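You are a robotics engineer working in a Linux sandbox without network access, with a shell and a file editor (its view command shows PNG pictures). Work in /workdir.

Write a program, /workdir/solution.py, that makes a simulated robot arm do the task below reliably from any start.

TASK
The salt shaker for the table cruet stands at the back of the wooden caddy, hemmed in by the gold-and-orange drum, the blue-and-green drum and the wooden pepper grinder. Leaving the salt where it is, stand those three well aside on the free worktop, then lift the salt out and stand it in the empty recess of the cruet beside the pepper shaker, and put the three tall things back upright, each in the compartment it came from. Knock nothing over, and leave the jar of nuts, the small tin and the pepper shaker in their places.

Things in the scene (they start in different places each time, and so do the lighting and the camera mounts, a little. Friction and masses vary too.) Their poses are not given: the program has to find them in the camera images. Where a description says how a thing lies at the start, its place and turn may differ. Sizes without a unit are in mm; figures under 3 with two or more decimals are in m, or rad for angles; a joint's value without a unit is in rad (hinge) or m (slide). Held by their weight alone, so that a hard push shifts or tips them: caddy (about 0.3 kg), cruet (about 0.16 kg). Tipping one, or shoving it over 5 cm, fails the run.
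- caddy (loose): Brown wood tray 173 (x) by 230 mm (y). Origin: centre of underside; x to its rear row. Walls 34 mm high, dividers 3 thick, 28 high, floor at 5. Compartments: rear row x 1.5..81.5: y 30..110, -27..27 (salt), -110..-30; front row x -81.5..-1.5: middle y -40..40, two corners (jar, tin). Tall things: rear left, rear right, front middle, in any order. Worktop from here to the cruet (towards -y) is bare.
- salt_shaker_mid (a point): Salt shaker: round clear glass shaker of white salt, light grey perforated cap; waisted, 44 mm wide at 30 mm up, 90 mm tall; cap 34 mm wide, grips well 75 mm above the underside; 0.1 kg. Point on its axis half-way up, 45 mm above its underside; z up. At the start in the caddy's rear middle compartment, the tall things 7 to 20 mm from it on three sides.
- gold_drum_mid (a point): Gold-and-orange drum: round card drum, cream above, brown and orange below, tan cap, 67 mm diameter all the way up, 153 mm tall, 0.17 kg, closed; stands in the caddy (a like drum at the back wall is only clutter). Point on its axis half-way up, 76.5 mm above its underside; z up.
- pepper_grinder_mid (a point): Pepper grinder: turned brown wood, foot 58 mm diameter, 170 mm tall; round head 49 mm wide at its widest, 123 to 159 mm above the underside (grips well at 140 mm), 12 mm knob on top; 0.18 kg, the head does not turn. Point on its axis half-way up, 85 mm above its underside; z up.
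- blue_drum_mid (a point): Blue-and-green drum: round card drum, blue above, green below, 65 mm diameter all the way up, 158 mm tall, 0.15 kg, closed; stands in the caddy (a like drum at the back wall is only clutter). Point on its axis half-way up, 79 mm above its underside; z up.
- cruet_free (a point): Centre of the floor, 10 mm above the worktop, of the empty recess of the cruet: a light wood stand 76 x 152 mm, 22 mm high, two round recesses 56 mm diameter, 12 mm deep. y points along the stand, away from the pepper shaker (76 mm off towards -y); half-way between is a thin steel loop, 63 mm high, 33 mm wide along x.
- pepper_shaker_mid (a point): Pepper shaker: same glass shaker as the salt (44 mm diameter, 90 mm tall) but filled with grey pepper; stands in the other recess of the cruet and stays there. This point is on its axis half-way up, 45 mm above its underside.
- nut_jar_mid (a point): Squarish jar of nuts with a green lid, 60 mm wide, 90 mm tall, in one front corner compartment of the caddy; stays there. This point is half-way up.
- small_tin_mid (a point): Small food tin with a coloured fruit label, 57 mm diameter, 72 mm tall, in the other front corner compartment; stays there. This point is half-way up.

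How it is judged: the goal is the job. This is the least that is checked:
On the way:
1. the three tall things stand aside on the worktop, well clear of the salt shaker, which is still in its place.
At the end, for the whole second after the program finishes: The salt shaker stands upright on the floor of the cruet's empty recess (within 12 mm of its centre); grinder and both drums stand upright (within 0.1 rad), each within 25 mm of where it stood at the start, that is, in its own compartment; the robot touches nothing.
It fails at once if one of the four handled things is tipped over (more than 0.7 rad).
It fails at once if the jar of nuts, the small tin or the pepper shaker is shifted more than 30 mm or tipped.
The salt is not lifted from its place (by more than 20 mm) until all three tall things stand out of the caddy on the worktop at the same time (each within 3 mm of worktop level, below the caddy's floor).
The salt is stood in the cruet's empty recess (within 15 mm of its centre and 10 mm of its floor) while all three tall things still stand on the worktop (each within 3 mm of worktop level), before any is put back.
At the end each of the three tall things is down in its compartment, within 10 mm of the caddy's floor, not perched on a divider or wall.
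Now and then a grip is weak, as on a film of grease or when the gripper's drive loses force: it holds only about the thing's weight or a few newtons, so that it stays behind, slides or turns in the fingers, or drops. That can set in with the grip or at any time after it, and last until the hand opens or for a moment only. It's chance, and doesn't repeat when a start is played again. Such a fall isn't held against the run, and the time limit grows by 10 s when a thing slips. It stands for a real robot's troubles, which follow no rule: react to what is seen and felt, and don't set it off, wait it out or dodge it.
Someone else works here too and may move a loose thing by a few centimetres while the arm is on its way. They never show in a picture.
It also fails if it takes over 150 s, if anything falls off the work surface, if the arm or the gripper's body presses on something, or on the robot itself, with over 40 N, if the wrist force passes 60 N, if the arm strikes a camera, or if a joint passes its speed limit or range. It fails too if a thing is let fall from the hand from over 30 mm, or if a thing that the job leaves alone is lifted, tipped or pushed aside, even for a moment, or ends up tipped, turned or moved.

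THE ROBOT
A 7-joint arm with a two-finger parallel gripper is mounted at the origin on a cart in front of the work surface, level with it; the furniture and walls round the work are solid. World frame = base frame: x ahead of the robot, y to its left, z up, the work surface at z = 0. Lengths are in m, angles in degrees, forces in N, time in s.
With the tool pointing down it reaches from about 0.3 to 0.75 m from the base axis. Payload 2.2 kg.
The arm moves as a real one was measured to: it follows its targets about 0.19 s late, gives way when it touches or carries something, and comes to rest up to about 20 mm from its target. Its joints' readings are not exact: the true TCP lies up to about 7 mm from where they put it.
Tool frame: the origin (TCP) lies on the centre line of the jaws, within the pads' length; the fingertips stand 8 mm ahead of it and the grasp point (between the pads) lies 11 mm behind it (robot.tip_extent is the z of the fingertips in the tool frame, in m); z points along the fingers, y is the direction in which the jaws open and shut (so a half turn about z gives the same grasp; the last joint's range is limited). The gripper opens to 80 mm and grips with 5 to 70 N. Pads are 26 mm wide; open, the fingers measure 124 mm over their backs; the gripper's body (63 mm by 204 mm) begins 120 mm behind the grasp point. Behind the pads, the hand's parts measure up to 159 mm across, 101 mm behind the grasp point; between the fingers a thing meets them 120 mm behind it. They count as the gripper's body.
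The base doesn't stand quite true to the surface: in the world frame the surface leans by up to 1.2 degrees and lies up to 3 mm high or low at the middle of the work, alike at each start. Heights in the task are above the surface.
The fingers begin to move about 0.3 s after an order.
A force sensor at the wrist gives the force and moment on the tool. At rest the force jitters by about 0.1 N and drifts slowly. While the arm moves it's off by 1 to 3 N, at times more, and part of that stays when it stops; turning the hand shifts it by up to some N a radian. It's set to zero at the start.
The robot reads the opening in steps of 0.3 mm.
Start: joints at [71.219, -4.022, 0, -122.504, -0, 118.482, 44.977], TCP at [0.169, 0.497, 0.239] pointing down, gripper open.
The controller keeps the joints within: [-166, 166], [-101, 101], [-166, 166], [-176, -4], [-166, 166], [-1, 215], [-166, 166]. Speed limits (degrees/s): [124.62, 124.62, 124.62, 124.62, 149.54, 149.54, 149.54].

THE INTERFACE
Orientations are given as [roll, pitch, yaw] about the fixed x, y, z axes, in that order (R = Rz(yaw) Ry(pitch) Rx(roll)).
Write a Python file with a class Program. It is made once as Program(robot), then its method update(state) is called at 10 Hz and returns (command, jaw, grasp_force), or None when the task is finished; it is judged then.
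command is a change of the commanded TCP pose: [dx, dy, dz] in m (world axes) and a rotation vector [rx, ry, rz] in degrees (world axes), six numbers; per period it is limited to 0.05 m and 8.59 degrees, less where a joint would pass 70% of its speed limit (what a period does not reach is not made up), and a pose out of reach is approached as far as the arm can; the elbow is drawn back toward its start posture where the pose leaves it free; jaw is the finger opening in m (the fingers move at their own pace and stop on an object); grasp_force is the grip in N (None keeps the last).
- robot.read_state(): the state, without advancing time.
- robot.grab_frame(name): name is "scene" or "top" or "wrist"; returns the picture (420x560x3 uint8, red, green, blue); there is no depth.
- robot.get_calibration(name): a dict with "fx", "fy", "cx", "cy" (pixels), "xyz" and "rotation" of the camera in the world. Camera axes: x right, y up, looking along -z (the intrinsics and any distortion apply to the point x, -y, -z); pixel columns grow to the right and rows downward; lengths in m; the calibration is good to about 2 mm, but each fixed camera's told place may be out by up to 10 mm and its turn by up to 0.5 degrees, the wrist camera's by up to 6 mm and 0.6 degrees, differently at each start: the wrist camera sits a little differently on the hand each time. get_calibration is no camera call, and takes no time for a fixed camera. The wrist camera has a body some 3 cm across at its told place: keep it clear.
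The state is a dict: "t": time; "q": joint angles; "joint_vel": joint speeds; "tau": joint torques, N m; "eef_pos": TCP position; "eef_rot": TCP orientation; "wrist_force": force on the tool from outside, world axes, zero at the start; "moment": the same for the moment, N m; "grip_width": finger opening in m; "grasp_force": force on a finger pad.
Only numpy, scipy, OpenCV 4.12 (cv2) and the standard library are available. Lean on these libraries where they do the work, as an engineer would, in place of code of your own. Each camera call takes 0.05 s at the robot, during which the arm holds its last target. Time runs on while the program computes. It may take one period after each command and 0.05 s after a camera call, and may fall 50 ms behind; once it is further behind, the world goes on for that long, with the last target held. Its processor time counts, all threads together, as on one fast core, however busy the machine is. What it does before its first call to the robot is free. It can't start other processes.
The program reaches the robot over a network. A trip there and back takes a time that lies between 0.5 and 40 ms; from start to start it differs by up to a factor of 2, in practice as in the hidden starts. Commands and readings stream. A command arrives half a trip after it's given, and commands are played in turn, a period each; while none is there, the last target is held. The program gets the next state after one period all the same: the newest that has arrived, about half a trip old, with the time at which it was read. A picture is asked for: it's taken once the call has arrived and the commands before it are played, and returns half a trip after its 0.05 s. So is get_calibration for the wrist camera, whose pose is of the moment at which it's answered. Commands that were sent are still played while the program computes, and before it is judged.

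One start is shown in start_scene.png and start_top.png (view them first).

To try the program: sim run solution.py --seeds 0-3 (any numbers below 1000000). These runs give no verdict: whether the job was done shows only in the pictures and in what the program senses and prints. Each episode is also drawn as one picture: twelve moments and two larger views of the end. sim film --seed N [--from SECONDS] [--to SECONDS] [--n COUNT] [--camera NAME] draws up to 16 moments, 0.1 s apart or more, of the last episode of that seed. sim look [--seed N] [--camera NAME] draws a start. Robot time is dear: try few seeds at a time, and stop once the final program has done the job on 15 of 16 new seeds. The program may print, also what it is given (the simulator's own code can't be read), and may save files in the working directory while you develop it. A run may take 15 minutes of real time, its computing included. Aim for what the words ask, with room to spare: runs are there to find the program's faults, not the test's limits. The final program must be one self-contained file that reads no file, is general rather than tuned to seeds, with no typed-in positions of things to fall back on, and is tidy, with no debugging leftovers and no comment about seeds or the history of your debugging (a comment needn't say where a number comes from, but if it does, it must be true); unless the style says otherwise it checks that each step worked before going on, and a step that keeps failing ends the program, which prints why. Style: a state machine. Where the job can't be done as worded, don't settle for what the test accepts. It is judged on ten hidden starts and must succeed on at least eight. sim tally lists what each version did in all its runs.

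View /workdir/start_scene.png

View /workdir/start_top.png

```bash
cd /workdir; ls -la; sim --help; sim run --help; sim look --help; sim film --help; nproc; python3 -V; python3 -c "import scipy,numpy;print(scipy.__version__,numpy.__version__)"
```

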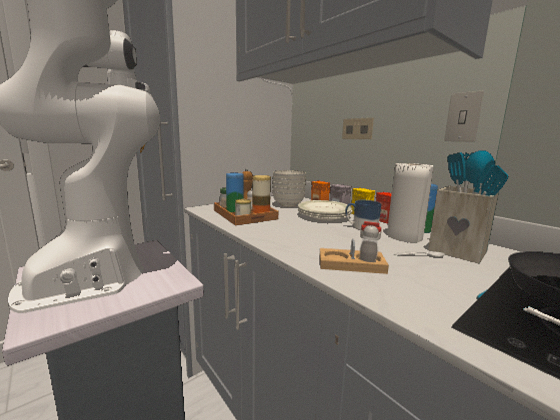

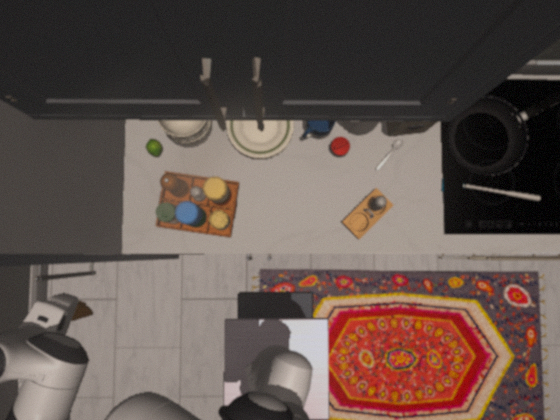

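```text
total 760
drwxr-xr-x  3 agent agent   4096 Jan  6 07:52 .
drwxr-xr-x 23 root  root    4096 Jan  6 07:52 ..
drwxr-xr-x  2 agent agent   4096 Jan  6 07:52 pics
-rw-r--r--  1 agent agent 382067 Jan  1  1970 start_scene.png
-rw-r--r--  1 agent agent 380433 Jan  1  1970 start_top.png
usage: sim [-h] {run,look,film,tally} ...

positional arguments:
  {run,look,film,tally}

options:
  -h, --help            show this help message and exit
usage: sim run [-h] [--seeds SEEDS] [--film] program

positional arguments:
  program

options:
  -h, --help     show this help message and exit
  --seeds SEEDS
  --film
usage: sim look [-h] [--seed SEED] [--camera CAMERA]

options:
  -h, --help       show this help message and exit
  --seed SEED
  --camera CAMERA
usage: sim film [-h] [--seed SEED] [--from START] [--to STOP] [--n N]
                [--camera CAMERA]

options:
  -h, --help       show this help message and exit
  --seed SEED
  --from START
  --to STOP
  --n N
  --camera CAMERA
4
Python 3.13.15
1.16.1 2.3.5
```

```bash
cd /workdir; mkdir -p d; cat > p0.py <<'E'
import numpy as np, cv2, pickle, time, os
class Program:
    def __init__(s, robot):
        s.r=robot
        print([a for a in dir(robot) if not a.startswith('_')], robot.tip_extent)
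    def update(s, st):
        print(st)
        out={'st':st}
        for n in ('scene','top','wrist'):
            im=s.r.grab_frame(n); c=s.r.get_calibration(n); print(n,c)
            out[n]=(im,c)
        k=len(os.listdir('/workdir/d'))
        pickle.dump(out,open('/workdir/d/s%03d.pkl'%k,'wb'))
        return None
E
time sim run p0.py --seeds 0-7; ls d pics
```

```text
seed 0: ran (1.51 s)
  peaks (forces smoothed over 0.04 s; joint_speed as a share of its limit): {'wrist_N': 0.03, 'joint_speed': 0.0}
  printed:
    ['PlanningError', 'get_calibration', 'grab_frame', 'read_state', 'tip_extent'] 0.008
    {'t': 0.0, 'q': array([ 7.12172345e+01, -3.87297965e+00,  2.71286825e-03, -1.22631155e+02,
           -1.23784060e-05,  1.18466962e+02,  4.49798617e+01]), 'joint_vel': array([-0.19050429, -0.10615926, -0.1569866 , -0.01933604,  0.09166189,
            0.30153843,  0.02618085]), 'tau': array([ -0.12171779, -27.97594916,  -0.18241532,  23.32012918,
             0.56260332,   2.58442399,   0.03925325]), 'eef_pos': array([0.16861387, 0.49586452, 0.23668401]), 'eef_rot': array([179.99979231,   0.29121301,  71.21727133]), 'wrist_force': array([0., 0., 0.]), 'moment': array([-0.0031141 , -0.00201431, -0.0046841 ]), 'grasp_force': 0.0, 'grip_width': 0.0805}
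    scene {'fx': 278.6794125402861, 'fy': 278.6794125402861, 'cx': 277.6623581570536, 'cy': 201.85162576925103, 'xyz': array([-0.04550371, -0.65601259,  0.30292215]), 'rotation': array([ 74.95659979,   1.85565126, -39.24334574])}
    top {'fx': 448.0172116774018, 'fy': 448.0172116774018, 'cx': 282.8810845356975, 'cy': 215.1256845206988, 'xyz': array([0.37003075, 0.02662672, 1.39290815]), 'rotation': array([  5.05708148,  -0.81373102, -90.00644861])}
    wrist {'fx': 467.379458014604, 'fy': 467.379458014604, 'cx': 280.2329116761197, 'cy': 211.54127817595216, 'xyz': array([0.20981362, 0.55478012, 0.4129404 ]), 'rotation': array([-1.36610523e+01, -9.74256157e-03, -1.87898382e+01])}
seed 1: ran (1.52 s)
  peaks (forces smoothed over 0.04 s; joint_speed as a share of its limit): {'wrist_N': 0.03, 'joint_speed': 0.0}
  printed:
    ['PlanningError', 'get_calibration', 'grab_frame', 'read_state', 'tip_extent'] 0.008
    {'t': 0.0, 'q': array([ 7.12189486e+01, -3.87140875e+00,  3.22389098e-04, -1.22632861e+02,
            4.71836696e-04,  1.18471496e+02,  4.49764736e+01]), 'joint_vel': array([-0.16260742, -0.0353112 ,  0.20698224,  0.14570047,  0.11560875,
            0.1567319 ,  0.0808359 ]), 'tau': array([ -0.12064063, -27.9679341 ,  -0.17856218,  23.32967022,
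             0.56974303,   2.58750233,   0.03912776]), 'eef_pos': array([0.16862053, 0.49587181, 0.23666271]), 'eef_rot': array([-179.99960453,    0.28995621,   71.21975852]), 'wrist_force': array([0., 0., 0.]), 'moment': array([ 0.00462232, -0.01057565,  0.00312891]), 'grasp_force': 0.0, 'grip_width': 0.0805}
    scene {'fx': 278.6794125402861, 'fy': 278.6794125402861, 'cx': 277.6623581570536, 'cy': 201.85162576925103, 'xyz': array([-0.02761307, -0.63647671,  0.30136683]), 'rotation': array([ 74.65533206,   0.10635226, -39.37739623])}
    top {'fx': 448.0172116774018, 'fy': 448.0172116774018, 'cx': 282.8810845356975, 'cy': 215.1256845206988, 'xyz': array([0.36479892, 0.01734922, 1.38540815]), 'rotation': array([  3.68453942,  -0.88665305, -91.0918821 ])}
    wrist {'fx': 467.379458014604, 'fy': 467.379458014604, 'cx': 280.2329116761197, 'cy': 211.54127817595216, 'xyz': array([0.20980974, 0.5547819 , 0.41294077]), 'rotation': array([-1.36610568e+01, -9.74562994e-03, -1.87898348e+01])}
seed 2: ran (1.51 s)
  peaks (forces smoothed over 0.04 s; joint_speed as a share of its limit): {'wrist_N': 0.03, 'joint_speed': 0.0}
  printed:
    ['PlanningError', 'get_calibration', 'grab_frame', 'read_state', 'tip_extent'] 0.008
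    {'t': 0.0, 'q': array([ 7.12212558e+01, -3.87135008e+00,  1.42483550e-03, -1.22631315e+02,
           -1.39307421e-03,  1.18472871e+02,  4.49776160e+01]), 'joint_vel': array([ 0.11918912,  0.04080442,  0.11533325, -0.15841463,  0.09205859,
            0.05939135,  0.02186535]), 'tau': array([ -0.12186239, -27.97529102,  -0.19054133,  23.32004176,
             0.56479913,   2.58496796,   0.0305837 ]), 'eef_pos': array([0.16860406, 0.49589693, 0.23667674]), 'eef_rot': array([179.9986804 ,   0.28709334,  71.22291198]), 'wrist_force': array([0., 0., 0.]), 'moment': array([ 0.00116411,  0.00607326, -0.00330772]), 'grasp_force': 0.0, 'grip_width': 0.0805}
    scene {'fx': 278.6794125402861, 'fy': 278.6794125402861, 'cx': 277.6623581570536, 'cy': 201.85162576925103, 'xyz': array([-0.05141321, -0.65303047,  0.3075584 ]), 'rotation': array([ 74.22373289,  -0.23265416, -39.15249741])}
    top {'fx': 448.0172116774018, 'fy': 448.0172116774018, 'cx': 282.8810845356975, 'cy': 215.1256845206988, 'xyz': array([0.35484631, 0.00833892, 1.41894508]), 'rotation': array([  5.00750651,  -0.36123953, -91.71750563])}
    wrist {'fx': 467.379458014604, 'fy': 467.379458014604, 'cx': 280.2329116761197, 'cy': 211.54127817595216, 'xyz': array([0.20980251, 0.55478202, 0.41294019]), 'rotation': array([-1.36610523e+01, -9.74256157e-03, -1.87898382e+01])}
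seed 3: ran (1.52 s)
  peaks (forces smoothed over 0.04 s; joint_speed as a share of its limit): {'wrist_N': 0.03, 'joint_speed': 0.0}
  printed:
    ['PlanningError', 'get_calibration', 'grab_frame', 'read_state', 'tip_extent'] 0.008
    {'t': 0.0, 'q': array([ 7.12195933e+01, -3.87165851e+00, -2.87207684e-04, -1.22631509e+02,
            2.77884733e-03,  1.18470593e+02,  4.49781565e+01]), 'joint_vel': array([ 0.01960891,  0.07845549, -0.03664035, -0.11399697, -0.00036654,
           -0.10415046, -0.00301275]), 'tau': array([ -0.11372501, -27.97186831,  -0.18635675,  23.31272198,
             0.56459075,   2.5896201 ,   0.04080054]), 'eef_pos': array([0.16861331, 0.49588003, 0.23667455]), 'eef_rot': array([-179.99754941,    0.28925815,   71.21701257]), 'wrist_force': array([0., 0., 0.]), 'moment': array([-0.00307635, -0.00427668, -0.00653979]), 'grasp_force': 0.0, 'grip_width': 0.0805}
    scene {'fx': 278.6794125402861, 'fy': 278.6794125402861, 'cx': 277.6623581570536, 'cy': 201.85162576925103, 'xyz': array([-0.04052307, -0.64039438,  0.31186346]), 'rotation': array([ 74.66253466,  -1.64187216, -37.48850318])}
    top {'fx': 448.0172116774018, 'fy': 448.0172116774018, 'cx': 282.8810845356975, 'cy': 215.1256845206988, 'xyz': array([0.36958305, 0.00808535, 1.4129022 ]), 'rotation': array([  4.10801462,  -0.66087946, -90.7042621 ])}
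    wrist {'fx': 467.379458014604, 'fy': 467.379458014604, 'cx': 280.2329116761197, 'cy': 211.54127817595216, 'xyz': array([0.20981056, 0.5547817 , 0.41294085]), 'rotation': array([-1.36610495e+01, -9.74636293e-03, -1.87898211e+01])}
seed 4: ran (1.5 s)
  peaks (forces smoothed over 0.04 s; joint_speed as a share of its limit): {'wrist_N': 0.03, 'joint_speed': 0.0}
  printed:
    ['PlanningError', 'get_calibration', 'grab_frame', 'read_state', 'tip_extent'] 0.008
    {'t': 0.0, 'q': array([ 7.12193526e+01, -3.87133659e+00,  9.40799985e-04, -1.22630135e+02,
            8.29399355e-04,  1.18470476e+02,  4.49744368e+01]), 'joint_vel': array([-0.05488997, -0.1118671 , -0.08657424,  0.02565614,  0.07280023,
           -0.0262894 , -0.00350738]), 'tau': array([ -0.11898604, -27.98177765,  -0.18928572,  23.32151163,
             0.5609446 ,   2.59551962,   0.02864205]), 'eef_pos': array([0.16861503, 0.49588879, 0.23668253]), 'eef_rot': array([-179.99932258,    0.28832237,   71.2226457 ]), 'wrist_force': array([0., 0., 0.]), 'moment': array([ 0.01214713, -0.00872457,  0.01304462]), 'grasp_force': 0.0, 'grip_width': 0.0805}
    scene {'fx': 278.6794125402861, 'fy': 278.6794125402861, 'cx': 277.6623581570536, 'cy': 201.85162576925103, 'xyz': array([-0.03434326, -0.63060799,  0.32658274]), 'rotation': array([ 72.45443799,  -0.27599985, -39.4915695 ])}
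    top {'fx': 448.0172116774018, 'fy': 448.0172116774018, 'cx': 282.8810845356975, 'cy': 215.1256845206988, 'xyz': array([0.36776788, 0.01490944, 1.38026434]), 'rotation': array([  5.21570812,  -1.02778539, -92.02780321])}
    wrist {'fx': 467.379458014604, 'fy': 467.379458014604, 'cx': 280.2329116761197, 'cy': 211.54127817595216, 'xyz': array([0.20981041, 0.55478206, 0.41294091]), 'rotation': array([-1.36610523e+01, -9.74256157e-03, -1.87898382e+01])}
seed 5: ran (1.5 s)
  peaks (forces smoothed over 0.04 s; joint_speed as a share of its limit): {'wrist_N': 0.03, 'joint_speed': 0.0}
  printed:
    ['PlanningError', 'get_calibration', 'grab_frame', 'read_state', 'tip_extent'] 0.008
    {'t': 0.0, 'q': array([ 7.12197225e+01, -3.87315413e+00,  4.95094267e-04, -1.22634123e+02,
            1.15502189e-03,  1.18468322e+02,  4.49739176e+01]), 'joint_vel': array([-0.09330336, -0.1962568 ,  0.05901937, -0.02230995,  0.08372322,
           -0.22868212, -0.11411433]), 'tau': array([ -0.11564298, -27.98372437,  -0.18193978,  23.30903269,
             0.55949826,   2.58297743,   0.04252408]), 'eef_pos': array([0.16860236, 0.49585355, 0.23666368]), 'eef_rot': array([-179.9990042 ,    0.29264704,   71.22293502]), 'wrist_force': array([0., 0., 0.]), 'moment': array([-0.00102657,  0.00274781,  0.00440476]), 'grasp_force': 0.0, 'grip_width': 0.0805}
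    scene {'fx': 278.6794125402861, 'fy': 278.6794125402861, 'cx': 277.6623581570536, 'cy': 201.85162576925103, 'xyz': array([-0.0366972 , -0.62583228,  0.3020685 ]), 'rotation': array([ 76.08766936,   0.65623243, -40.20370021])}
    top {'fx': 448.0172116774018, 'fy': 448.0172116774018, 'cx': 282.8810845356975, 'cy': 215.1256845206988, 'xyz': array([0.34369524, 0.01476889, 1.41164675]), 'rotation': array([  5.58581465,  -0.85141499, -91.28632441])}
    wrist {'fx': 467.379458014604, 'fy': 467.379458014604, 'cx': 280.2329116761197, 'cy': 211.54127817595216, 'xyz': array([0.20980506, 0.55478107, 0.4129401 ]), 'rotation': array([-1.36610432e+01, -9.74200205e-03, -1.87898463e+01])}
seed 6: ran (1.51 s)
  peaks (forces smoothed over 0.04 s; joint_speed as a share of its limit): {'wrist_N': 0.03, 'joint_speed': 0.0}
  printed:
    ['PlanningError', 'get_calibration', 'grab_frame', 'read_state', 'tip_extent'] 0.008
    {'t': 0.0, 'q': array([ 7.12170805e+01, -3.87343567e+00,  4.33181606e-04, -1.22632245e+02,
           -1.96272594e-03,  1.18472575e+02,  4.49768834e+01]), 'joint_vel': array([ 0.01284381, -0.12680153, -0.05987041,  0.03976704,  0.03846171,
           -0.03794472,  0.01455899]), 'tau': array([ -0.11218888, -27.96834944,  -0.18207326,  23.32156701,
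             0.55595661,   2.58907637,   0.0335318 ]), 'eef_pos': array([0.16864921, 0.49587646, 0.23668785]), 'eef_rot': array([179.9982516 ,   0.2862338 ,  71.21875183]), 'wrist_force': array([0., 0., 0.]), 'moment': array([0.00534405, 0.00194476, 0.00247861]), 'grasp_force': 0.0, 'grip_width': 0.0805}
    scene {'fx': 278.6794125402861, 'fy': 278.6794125402861, 'cx': 277.6623581570536, 'cy': 201.85162576925103, 'xyz': array([-0.02663888, -0.62445814,  0.3271509 ]), 'rotation': array([ 74.27643593,   0.95435555, -39.33883633])}
    top {'fx': 448.0172116774018, 'fy': 448.0172116774018, 'cx': 282.8810845356975, 'cy': 215.1256845206988, 'xyz': array([ 0.3497375 , -0.0029071 ,  1.41558382]), 'rotation': array([  4.79314322,  -0.69717244, -88.54177544])}
    wrist {'fx': 467.379458014604, 'fy': 467.379458014604, 'cx': 280.2329116761197, 'cy': 211.54127817595216, 'xyz': array([0.20981042, 0.55478208, 0.41294092]), 'rotation': array([-1.36610523e+01, -9.74256157e-03, -1.87898382e+01])}
seed 7: ran (1.52 s)
  peaks (forces smoothed over 0.04 s; joint_speed as a share of its limit): {'wrist_N': 0.03, 'joint_speed': 0.0}
  printed:
    ['PlanningError', 'get_calibration', 'grab_frame', 'read_state', 'tip_extent'] 0.008
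    {'t': 0.0, 'q': array([ 7.12177086e+01, -3.87127813e+00,  6.79566604e-05, -1.22634782e+02,
            8.43217368e-04,  1.18468877e+02,  4.49767933e+01]), 'joint_vel': array([ 0.00890328, -0.01040523,  0.15756153, -0.12866862,  0.06993283,
            0.08655913, -0.07494697]), 'tau': array([ -0.10527168, -27.98084871,  -0.19540354,  23.32898411,
             0.56035529,   2.57580698,   0.03984234]), 'eef_pos': array([0.16862299, 0.49584126, 0.23664205]), 'eef_rot': array([-179.99926338,    0.29462627,   71.2177681 ]), 'wrist_force': array([0., 0., 0.]), 'moment': array([-0.00652334,  0.00436859,  0.01183478]), 'grasp_force': 0.0, 'grip_width': 0.0805}
    scene {'fx': 278.6794125402861, 'fy': 278.6794125402861, 'cx': 277.6623581570536, 'cy': 201.85162576925103, 'xyz': array([-0.06054927, -0.64611273,  0.29735354]), 'rotation': array([ 76.59976428,   0.84617061, -41.22153438])}
    top {'fx': 448.0172116774018, 'fy': 448.0172116774018, 'cx': 282.8810845356975, 'cy': 215.1256845206988, 'xyz': array([0.36509486, 0.02413162, 1.3830757 ]), 'rotation': array([  4.27967933,  -2.23315313, -90.78901576])}
    wrist {'fx': 467.379458014604, 'fy': 467.379458014604, 'cx': 280.2329116761197, 'cy': 211.54127817595216, 'xyz': array([0.2098085 , 0.55478501, 0.41294207]), 'rotation': array([-1.36610495e+01, -9.74636293e-03, -1.87898211e+01])}
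8 run
d:
s000.pkl
s001.pkl
s002.pkl
s003.pkl
s004.pkl
s005.pkl
s006.pkl
s007.pkl

pics:

real	1m17.059s
user	0m0.037s
sys	0m0.012s
```

```bash
cd /workdir; cat > v0.py <<'E'
import pickle,cv2,numpy as np
D=[pickle.load(open('d/s%03d.pkl'%i,'rb')) for i in range(8)]
t=[cv2.resize(d['top'][0][100:270,110:460],None,fx=2.6,fy=2.6,interpolation=cv2.INTER_CUBIC) for d in D]
cv2.imwrite('a.png',np.vstack([np.hstack(t[i:i+2]) for i in range(0,8,2)])[...,::-1])
t=[cv2.resize(d['scene'][0][140:300,160:460],None,fx=3,fy=3,interpolation=cv2.INTER_CUBIC) for d in D]
cv2.imwrite('b.png',np.vstack([np.hstack(t[i:i+2]) for i in range(0,8,2)])[...,::-1])
cv2.imwrite('c.png',np.hstack([D[0]['wrist'][0],D[1]['wrist'][0]])[...,::-1])
E
python3 v0.py; ls pics
```

View /workdir/a.png

View /workdir/b.png

View /workdir/c.png

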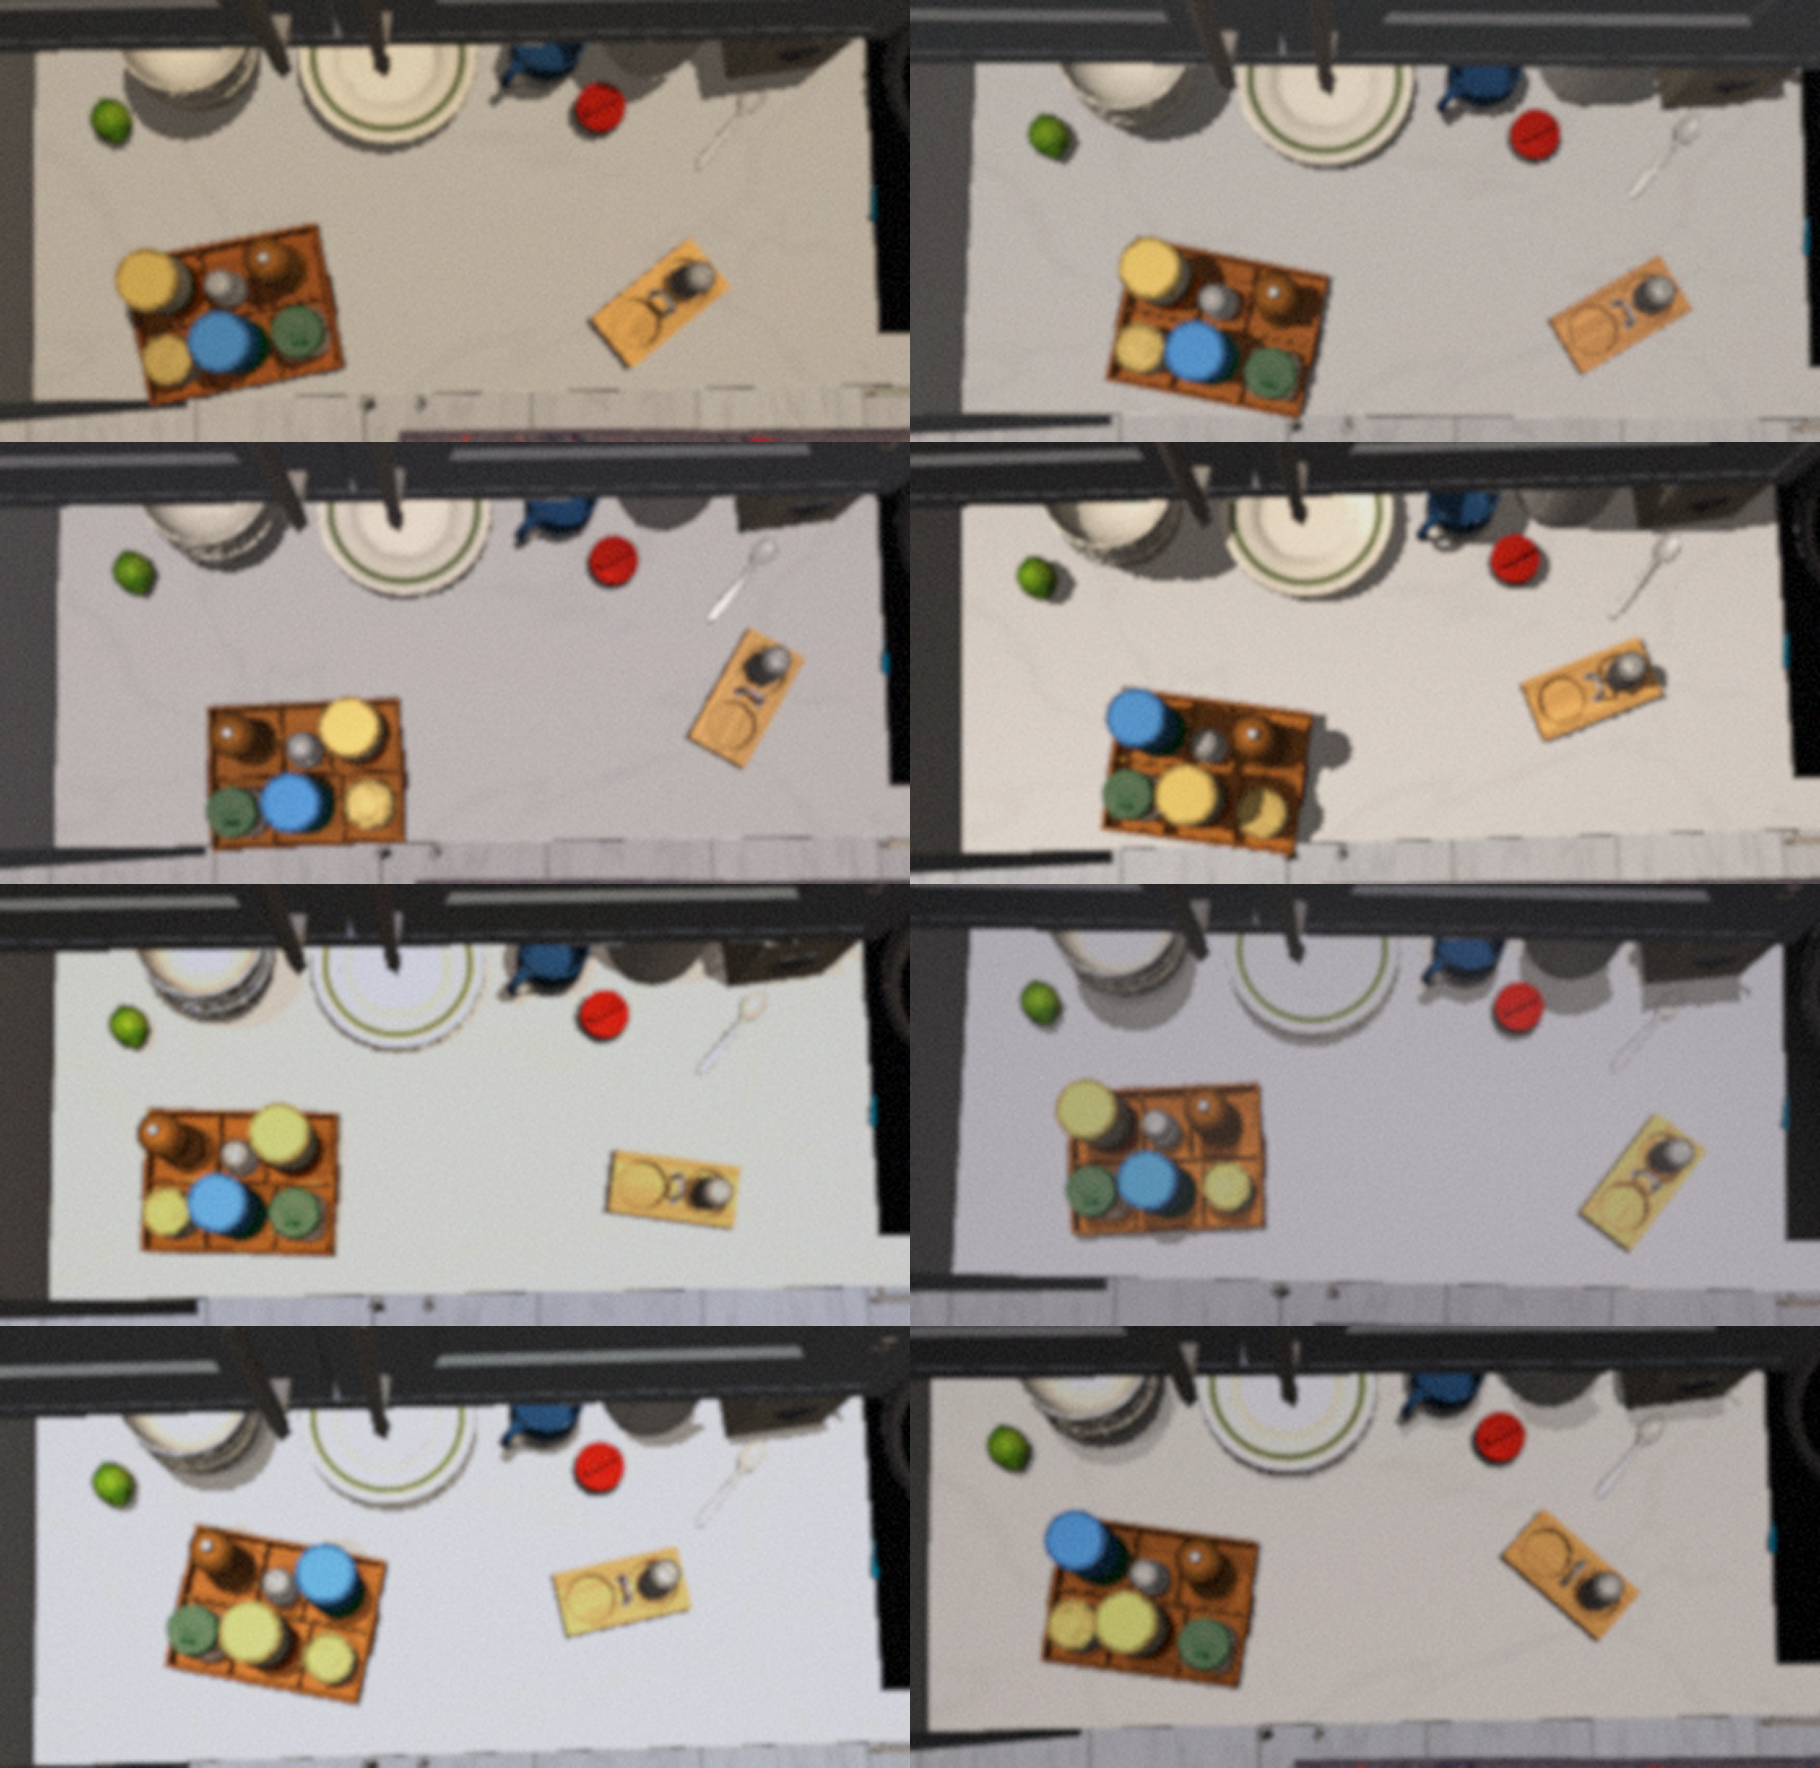

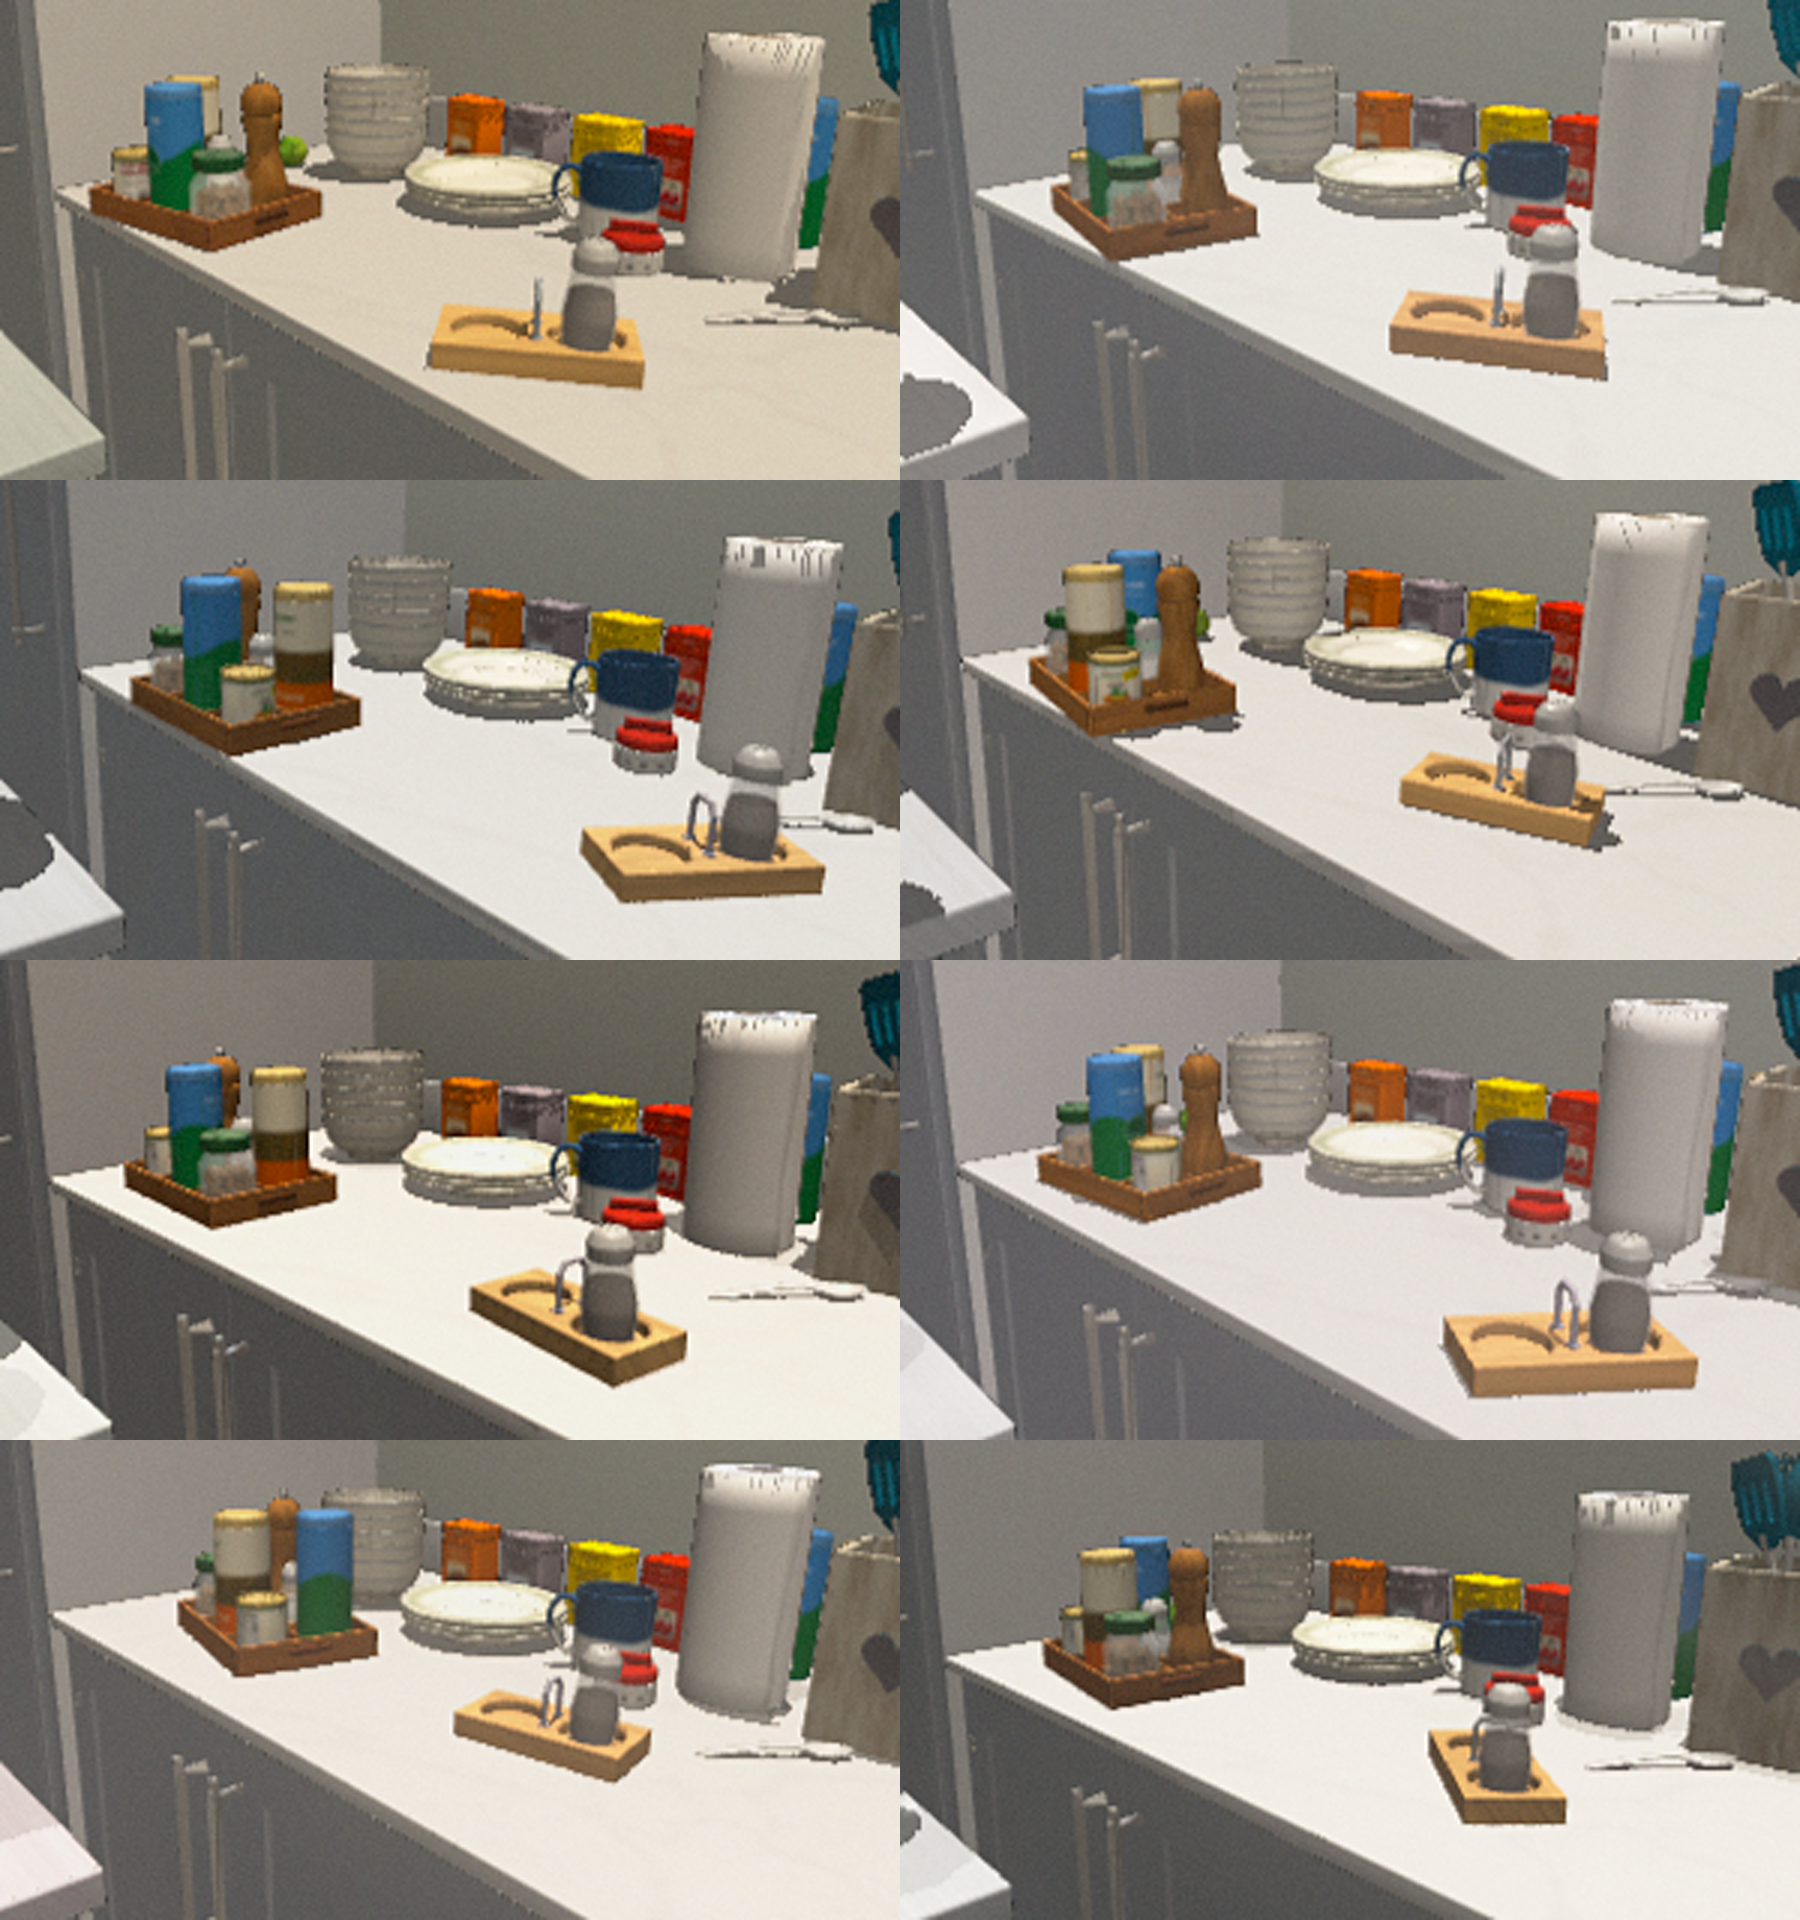

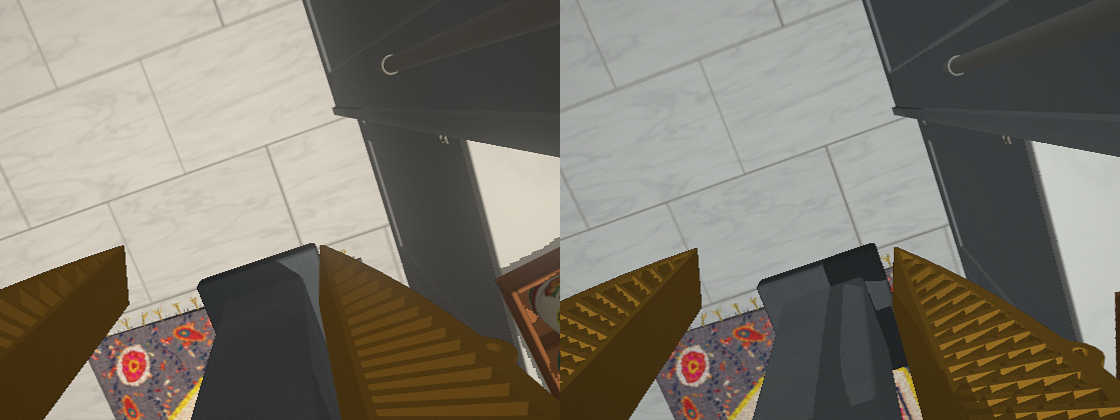

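```bash
cd /workdir; cat > g.py <<'E'
import pickle,cv2,numpy as np
from scipy.spatial.transform import Rotation as Ro
def cam(c): return np.array(c['xyz']),Ro.from_euler('xyz',c['rotation'],degrees=True).as_matrix()@np.diag([1,-1,-1]),c
def ray(C,u,v): return C[1]@np.array([(u-C[2]['cx'])/C[2]['fx'],(v-C[2]['cy'])/C[2]['fy'],1])
def plane(C,u,v,val,ax=2): r=ray(C,u,v); return C[0]+r*(val-C[0][ax])/r[ax]
def proj(C,P):
    q=(np.atleast_2d(P)-C[0])@C[1]; return np.c_[q[:,0]/q[:,2]*C[2]['fx']+C[2]['cx'],q[:,1]/q[:,2]*C[2]['fy']+C[2]['cy']]
E
cat > v1.py <<'E'
from g import *
d=pickle.load(open('d/s000.pkl','rb'))
ims=[]
for n in ('top','scene'):
    im=cv2.resize((255*(d[n][0]/255.)**.6).astype('uint8'),None,fx=2,fy=2,interpolation=cv2.INTER_CUBIC); ims.append(im)
C=cam(d['top'][1])
for x in np.arange(.3,.81,.1):
  for y in np.arange(-.5,.51,.1):
    u=proj(C,[x,y,0])[0]*2; cv2.circle(ims[0],tuple(u.astype(int).tolist()),3 if abs(y)<.01 or abs(x-.5)<.01 else 1,(255,0,0),-1)
cv2.imwrite('a.png',np.vstack(ims)[...,::-1])
E
python3 v1.py
```

View /workdir/a.png

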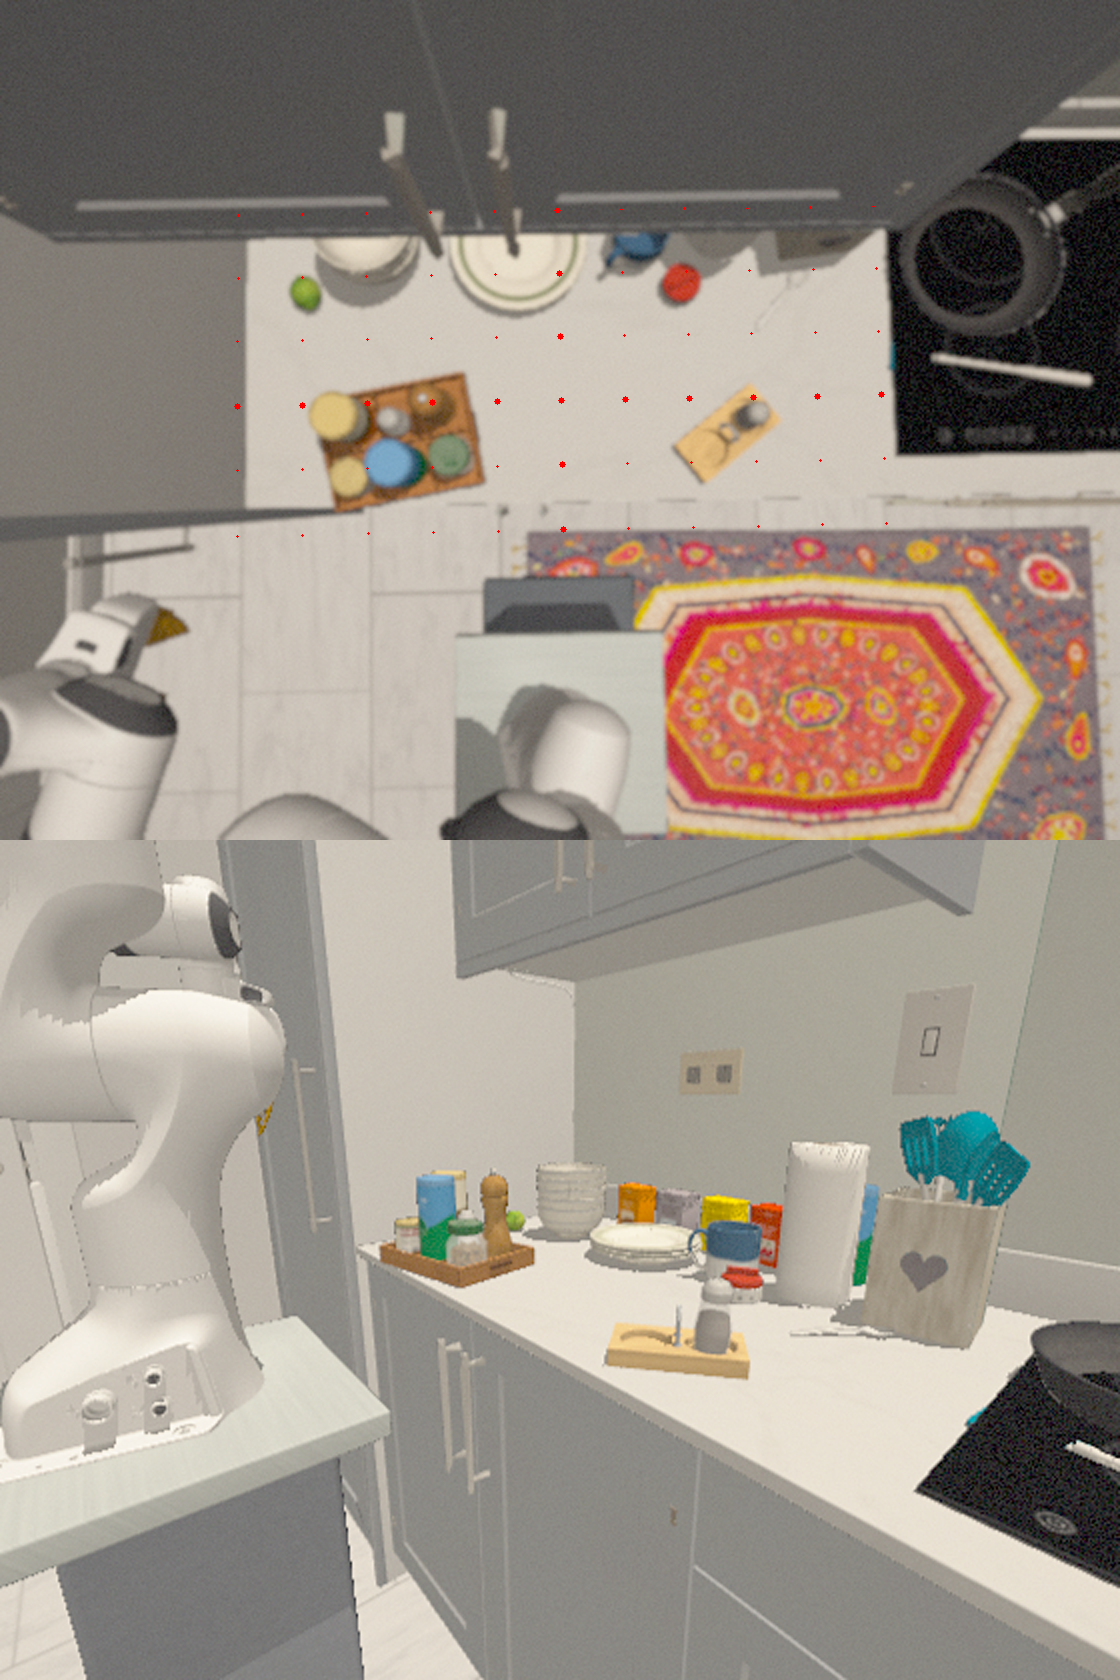

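```bash
cd /workdir; cat > v1.py <<'E'
from g import *
d=pickle.load(open('d/s000.pkl','rb'))
T=cam(d['top'][1]);S=cam(d['scene'][1])
def tri(a,b):
    r=ray(T,a[0]/2,a[1]/2);s=ray(S,b[0]/2,(b[1]-840)/2)
    t=np.linalg.lstsq(np.c_[r,-s],S[0]-T[0],rcond=None)[0]; return (T[0]+r*t[0]).round(3),(S[0]+s*t[1]).round(3)
print('cab left',tri((52,240),(458,977)))
print('cab right',tri((900,230),(855,850)))
print('handle',tri((437,252),(560,890)),tri((514,250),(590,878)))
print('tall handle',tri((192,548),(315,1230)),tri((68,565),(297,1060)))
print(plane(T,123,250,0),plane(T,123,125,0))
W=cam(d['wrist'][1]); st=d['st']; R=Ro.from_euler('xyz',st['eef_rot'],degrees=True).as_matrix()
print(R.T@(W[0]-st['eef_pos']),R.T@W[1])
def fk(q):
    a=[0,0,0,.0825,-.0825,0,.088];dd=[.333,0,.316,0,.384,0,.107];al=[0,-90,90,90,-90,90,90]
    M=np.eye(4)
    for i in range(7):
        A=np.eye(4);A[:3,:3]=Ro.from_euler('x',al[i],degrees=True).as_matrix();A[0,3]=a[i]
        B=np.eye(4);B[:3,:3]=Ro.from_euler('z',q[i],degrees=True).as_matrix();B[2,3]=dd[i]
        M=M@A@B
    return M
M=fk(st['q']);print(M,M[:3,:3].T@(st['eef_pos']-M[:3,3]))
E
python3 v1.py
```

```text
cab left (array([0.611, 0.492, 0.533]), array([0.626, 0.483, 0.533]))
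cab right (array([ 0.609, -0.327,  0.531]), array([ 0.611, -0.331,  0.533]))
handle (array([0.577, 0.116, 0.595]), array([0.59 , 0.104, 0.597])) (array([0.578, 0.047, 0.593]), array([0.59 , 0.036, 0.596]))
tall handle (array([0.285, 0.558, 0.025]), array([0.3  , 0.553, 0.022])) (array([0.289, 0.562, 0.363]), array([0.306, 0.557, 0.36 ]))
[0.35530307 0.48654707 0.        ] [0.74454279 0.48800644 0.        ]
[ 0.06814119  0.02002963 -0.1766253 ] [[-1.68293389e-04 -9.72892625e-01 -2.31257240e-01]
 [ 9.99999970e-01 -2.04466470e-04  1.32452229e-04]
 [-1.76146148e-04 -2.31257211e-01  9.72892631e-01]]
[[ 0.89692715  0.44217531 -0.00163576  0.16894326]
 [ 0.44216381 -0.89692153 -0.00478902  0.49681669]
 [-0.00358474  0.00357213 -0.99998719  0.43396019]
 [ 0.          0.          0.          1.        ]] [-5.65560808e-16 -7.46723781e-16  1.97300000e-01]
```

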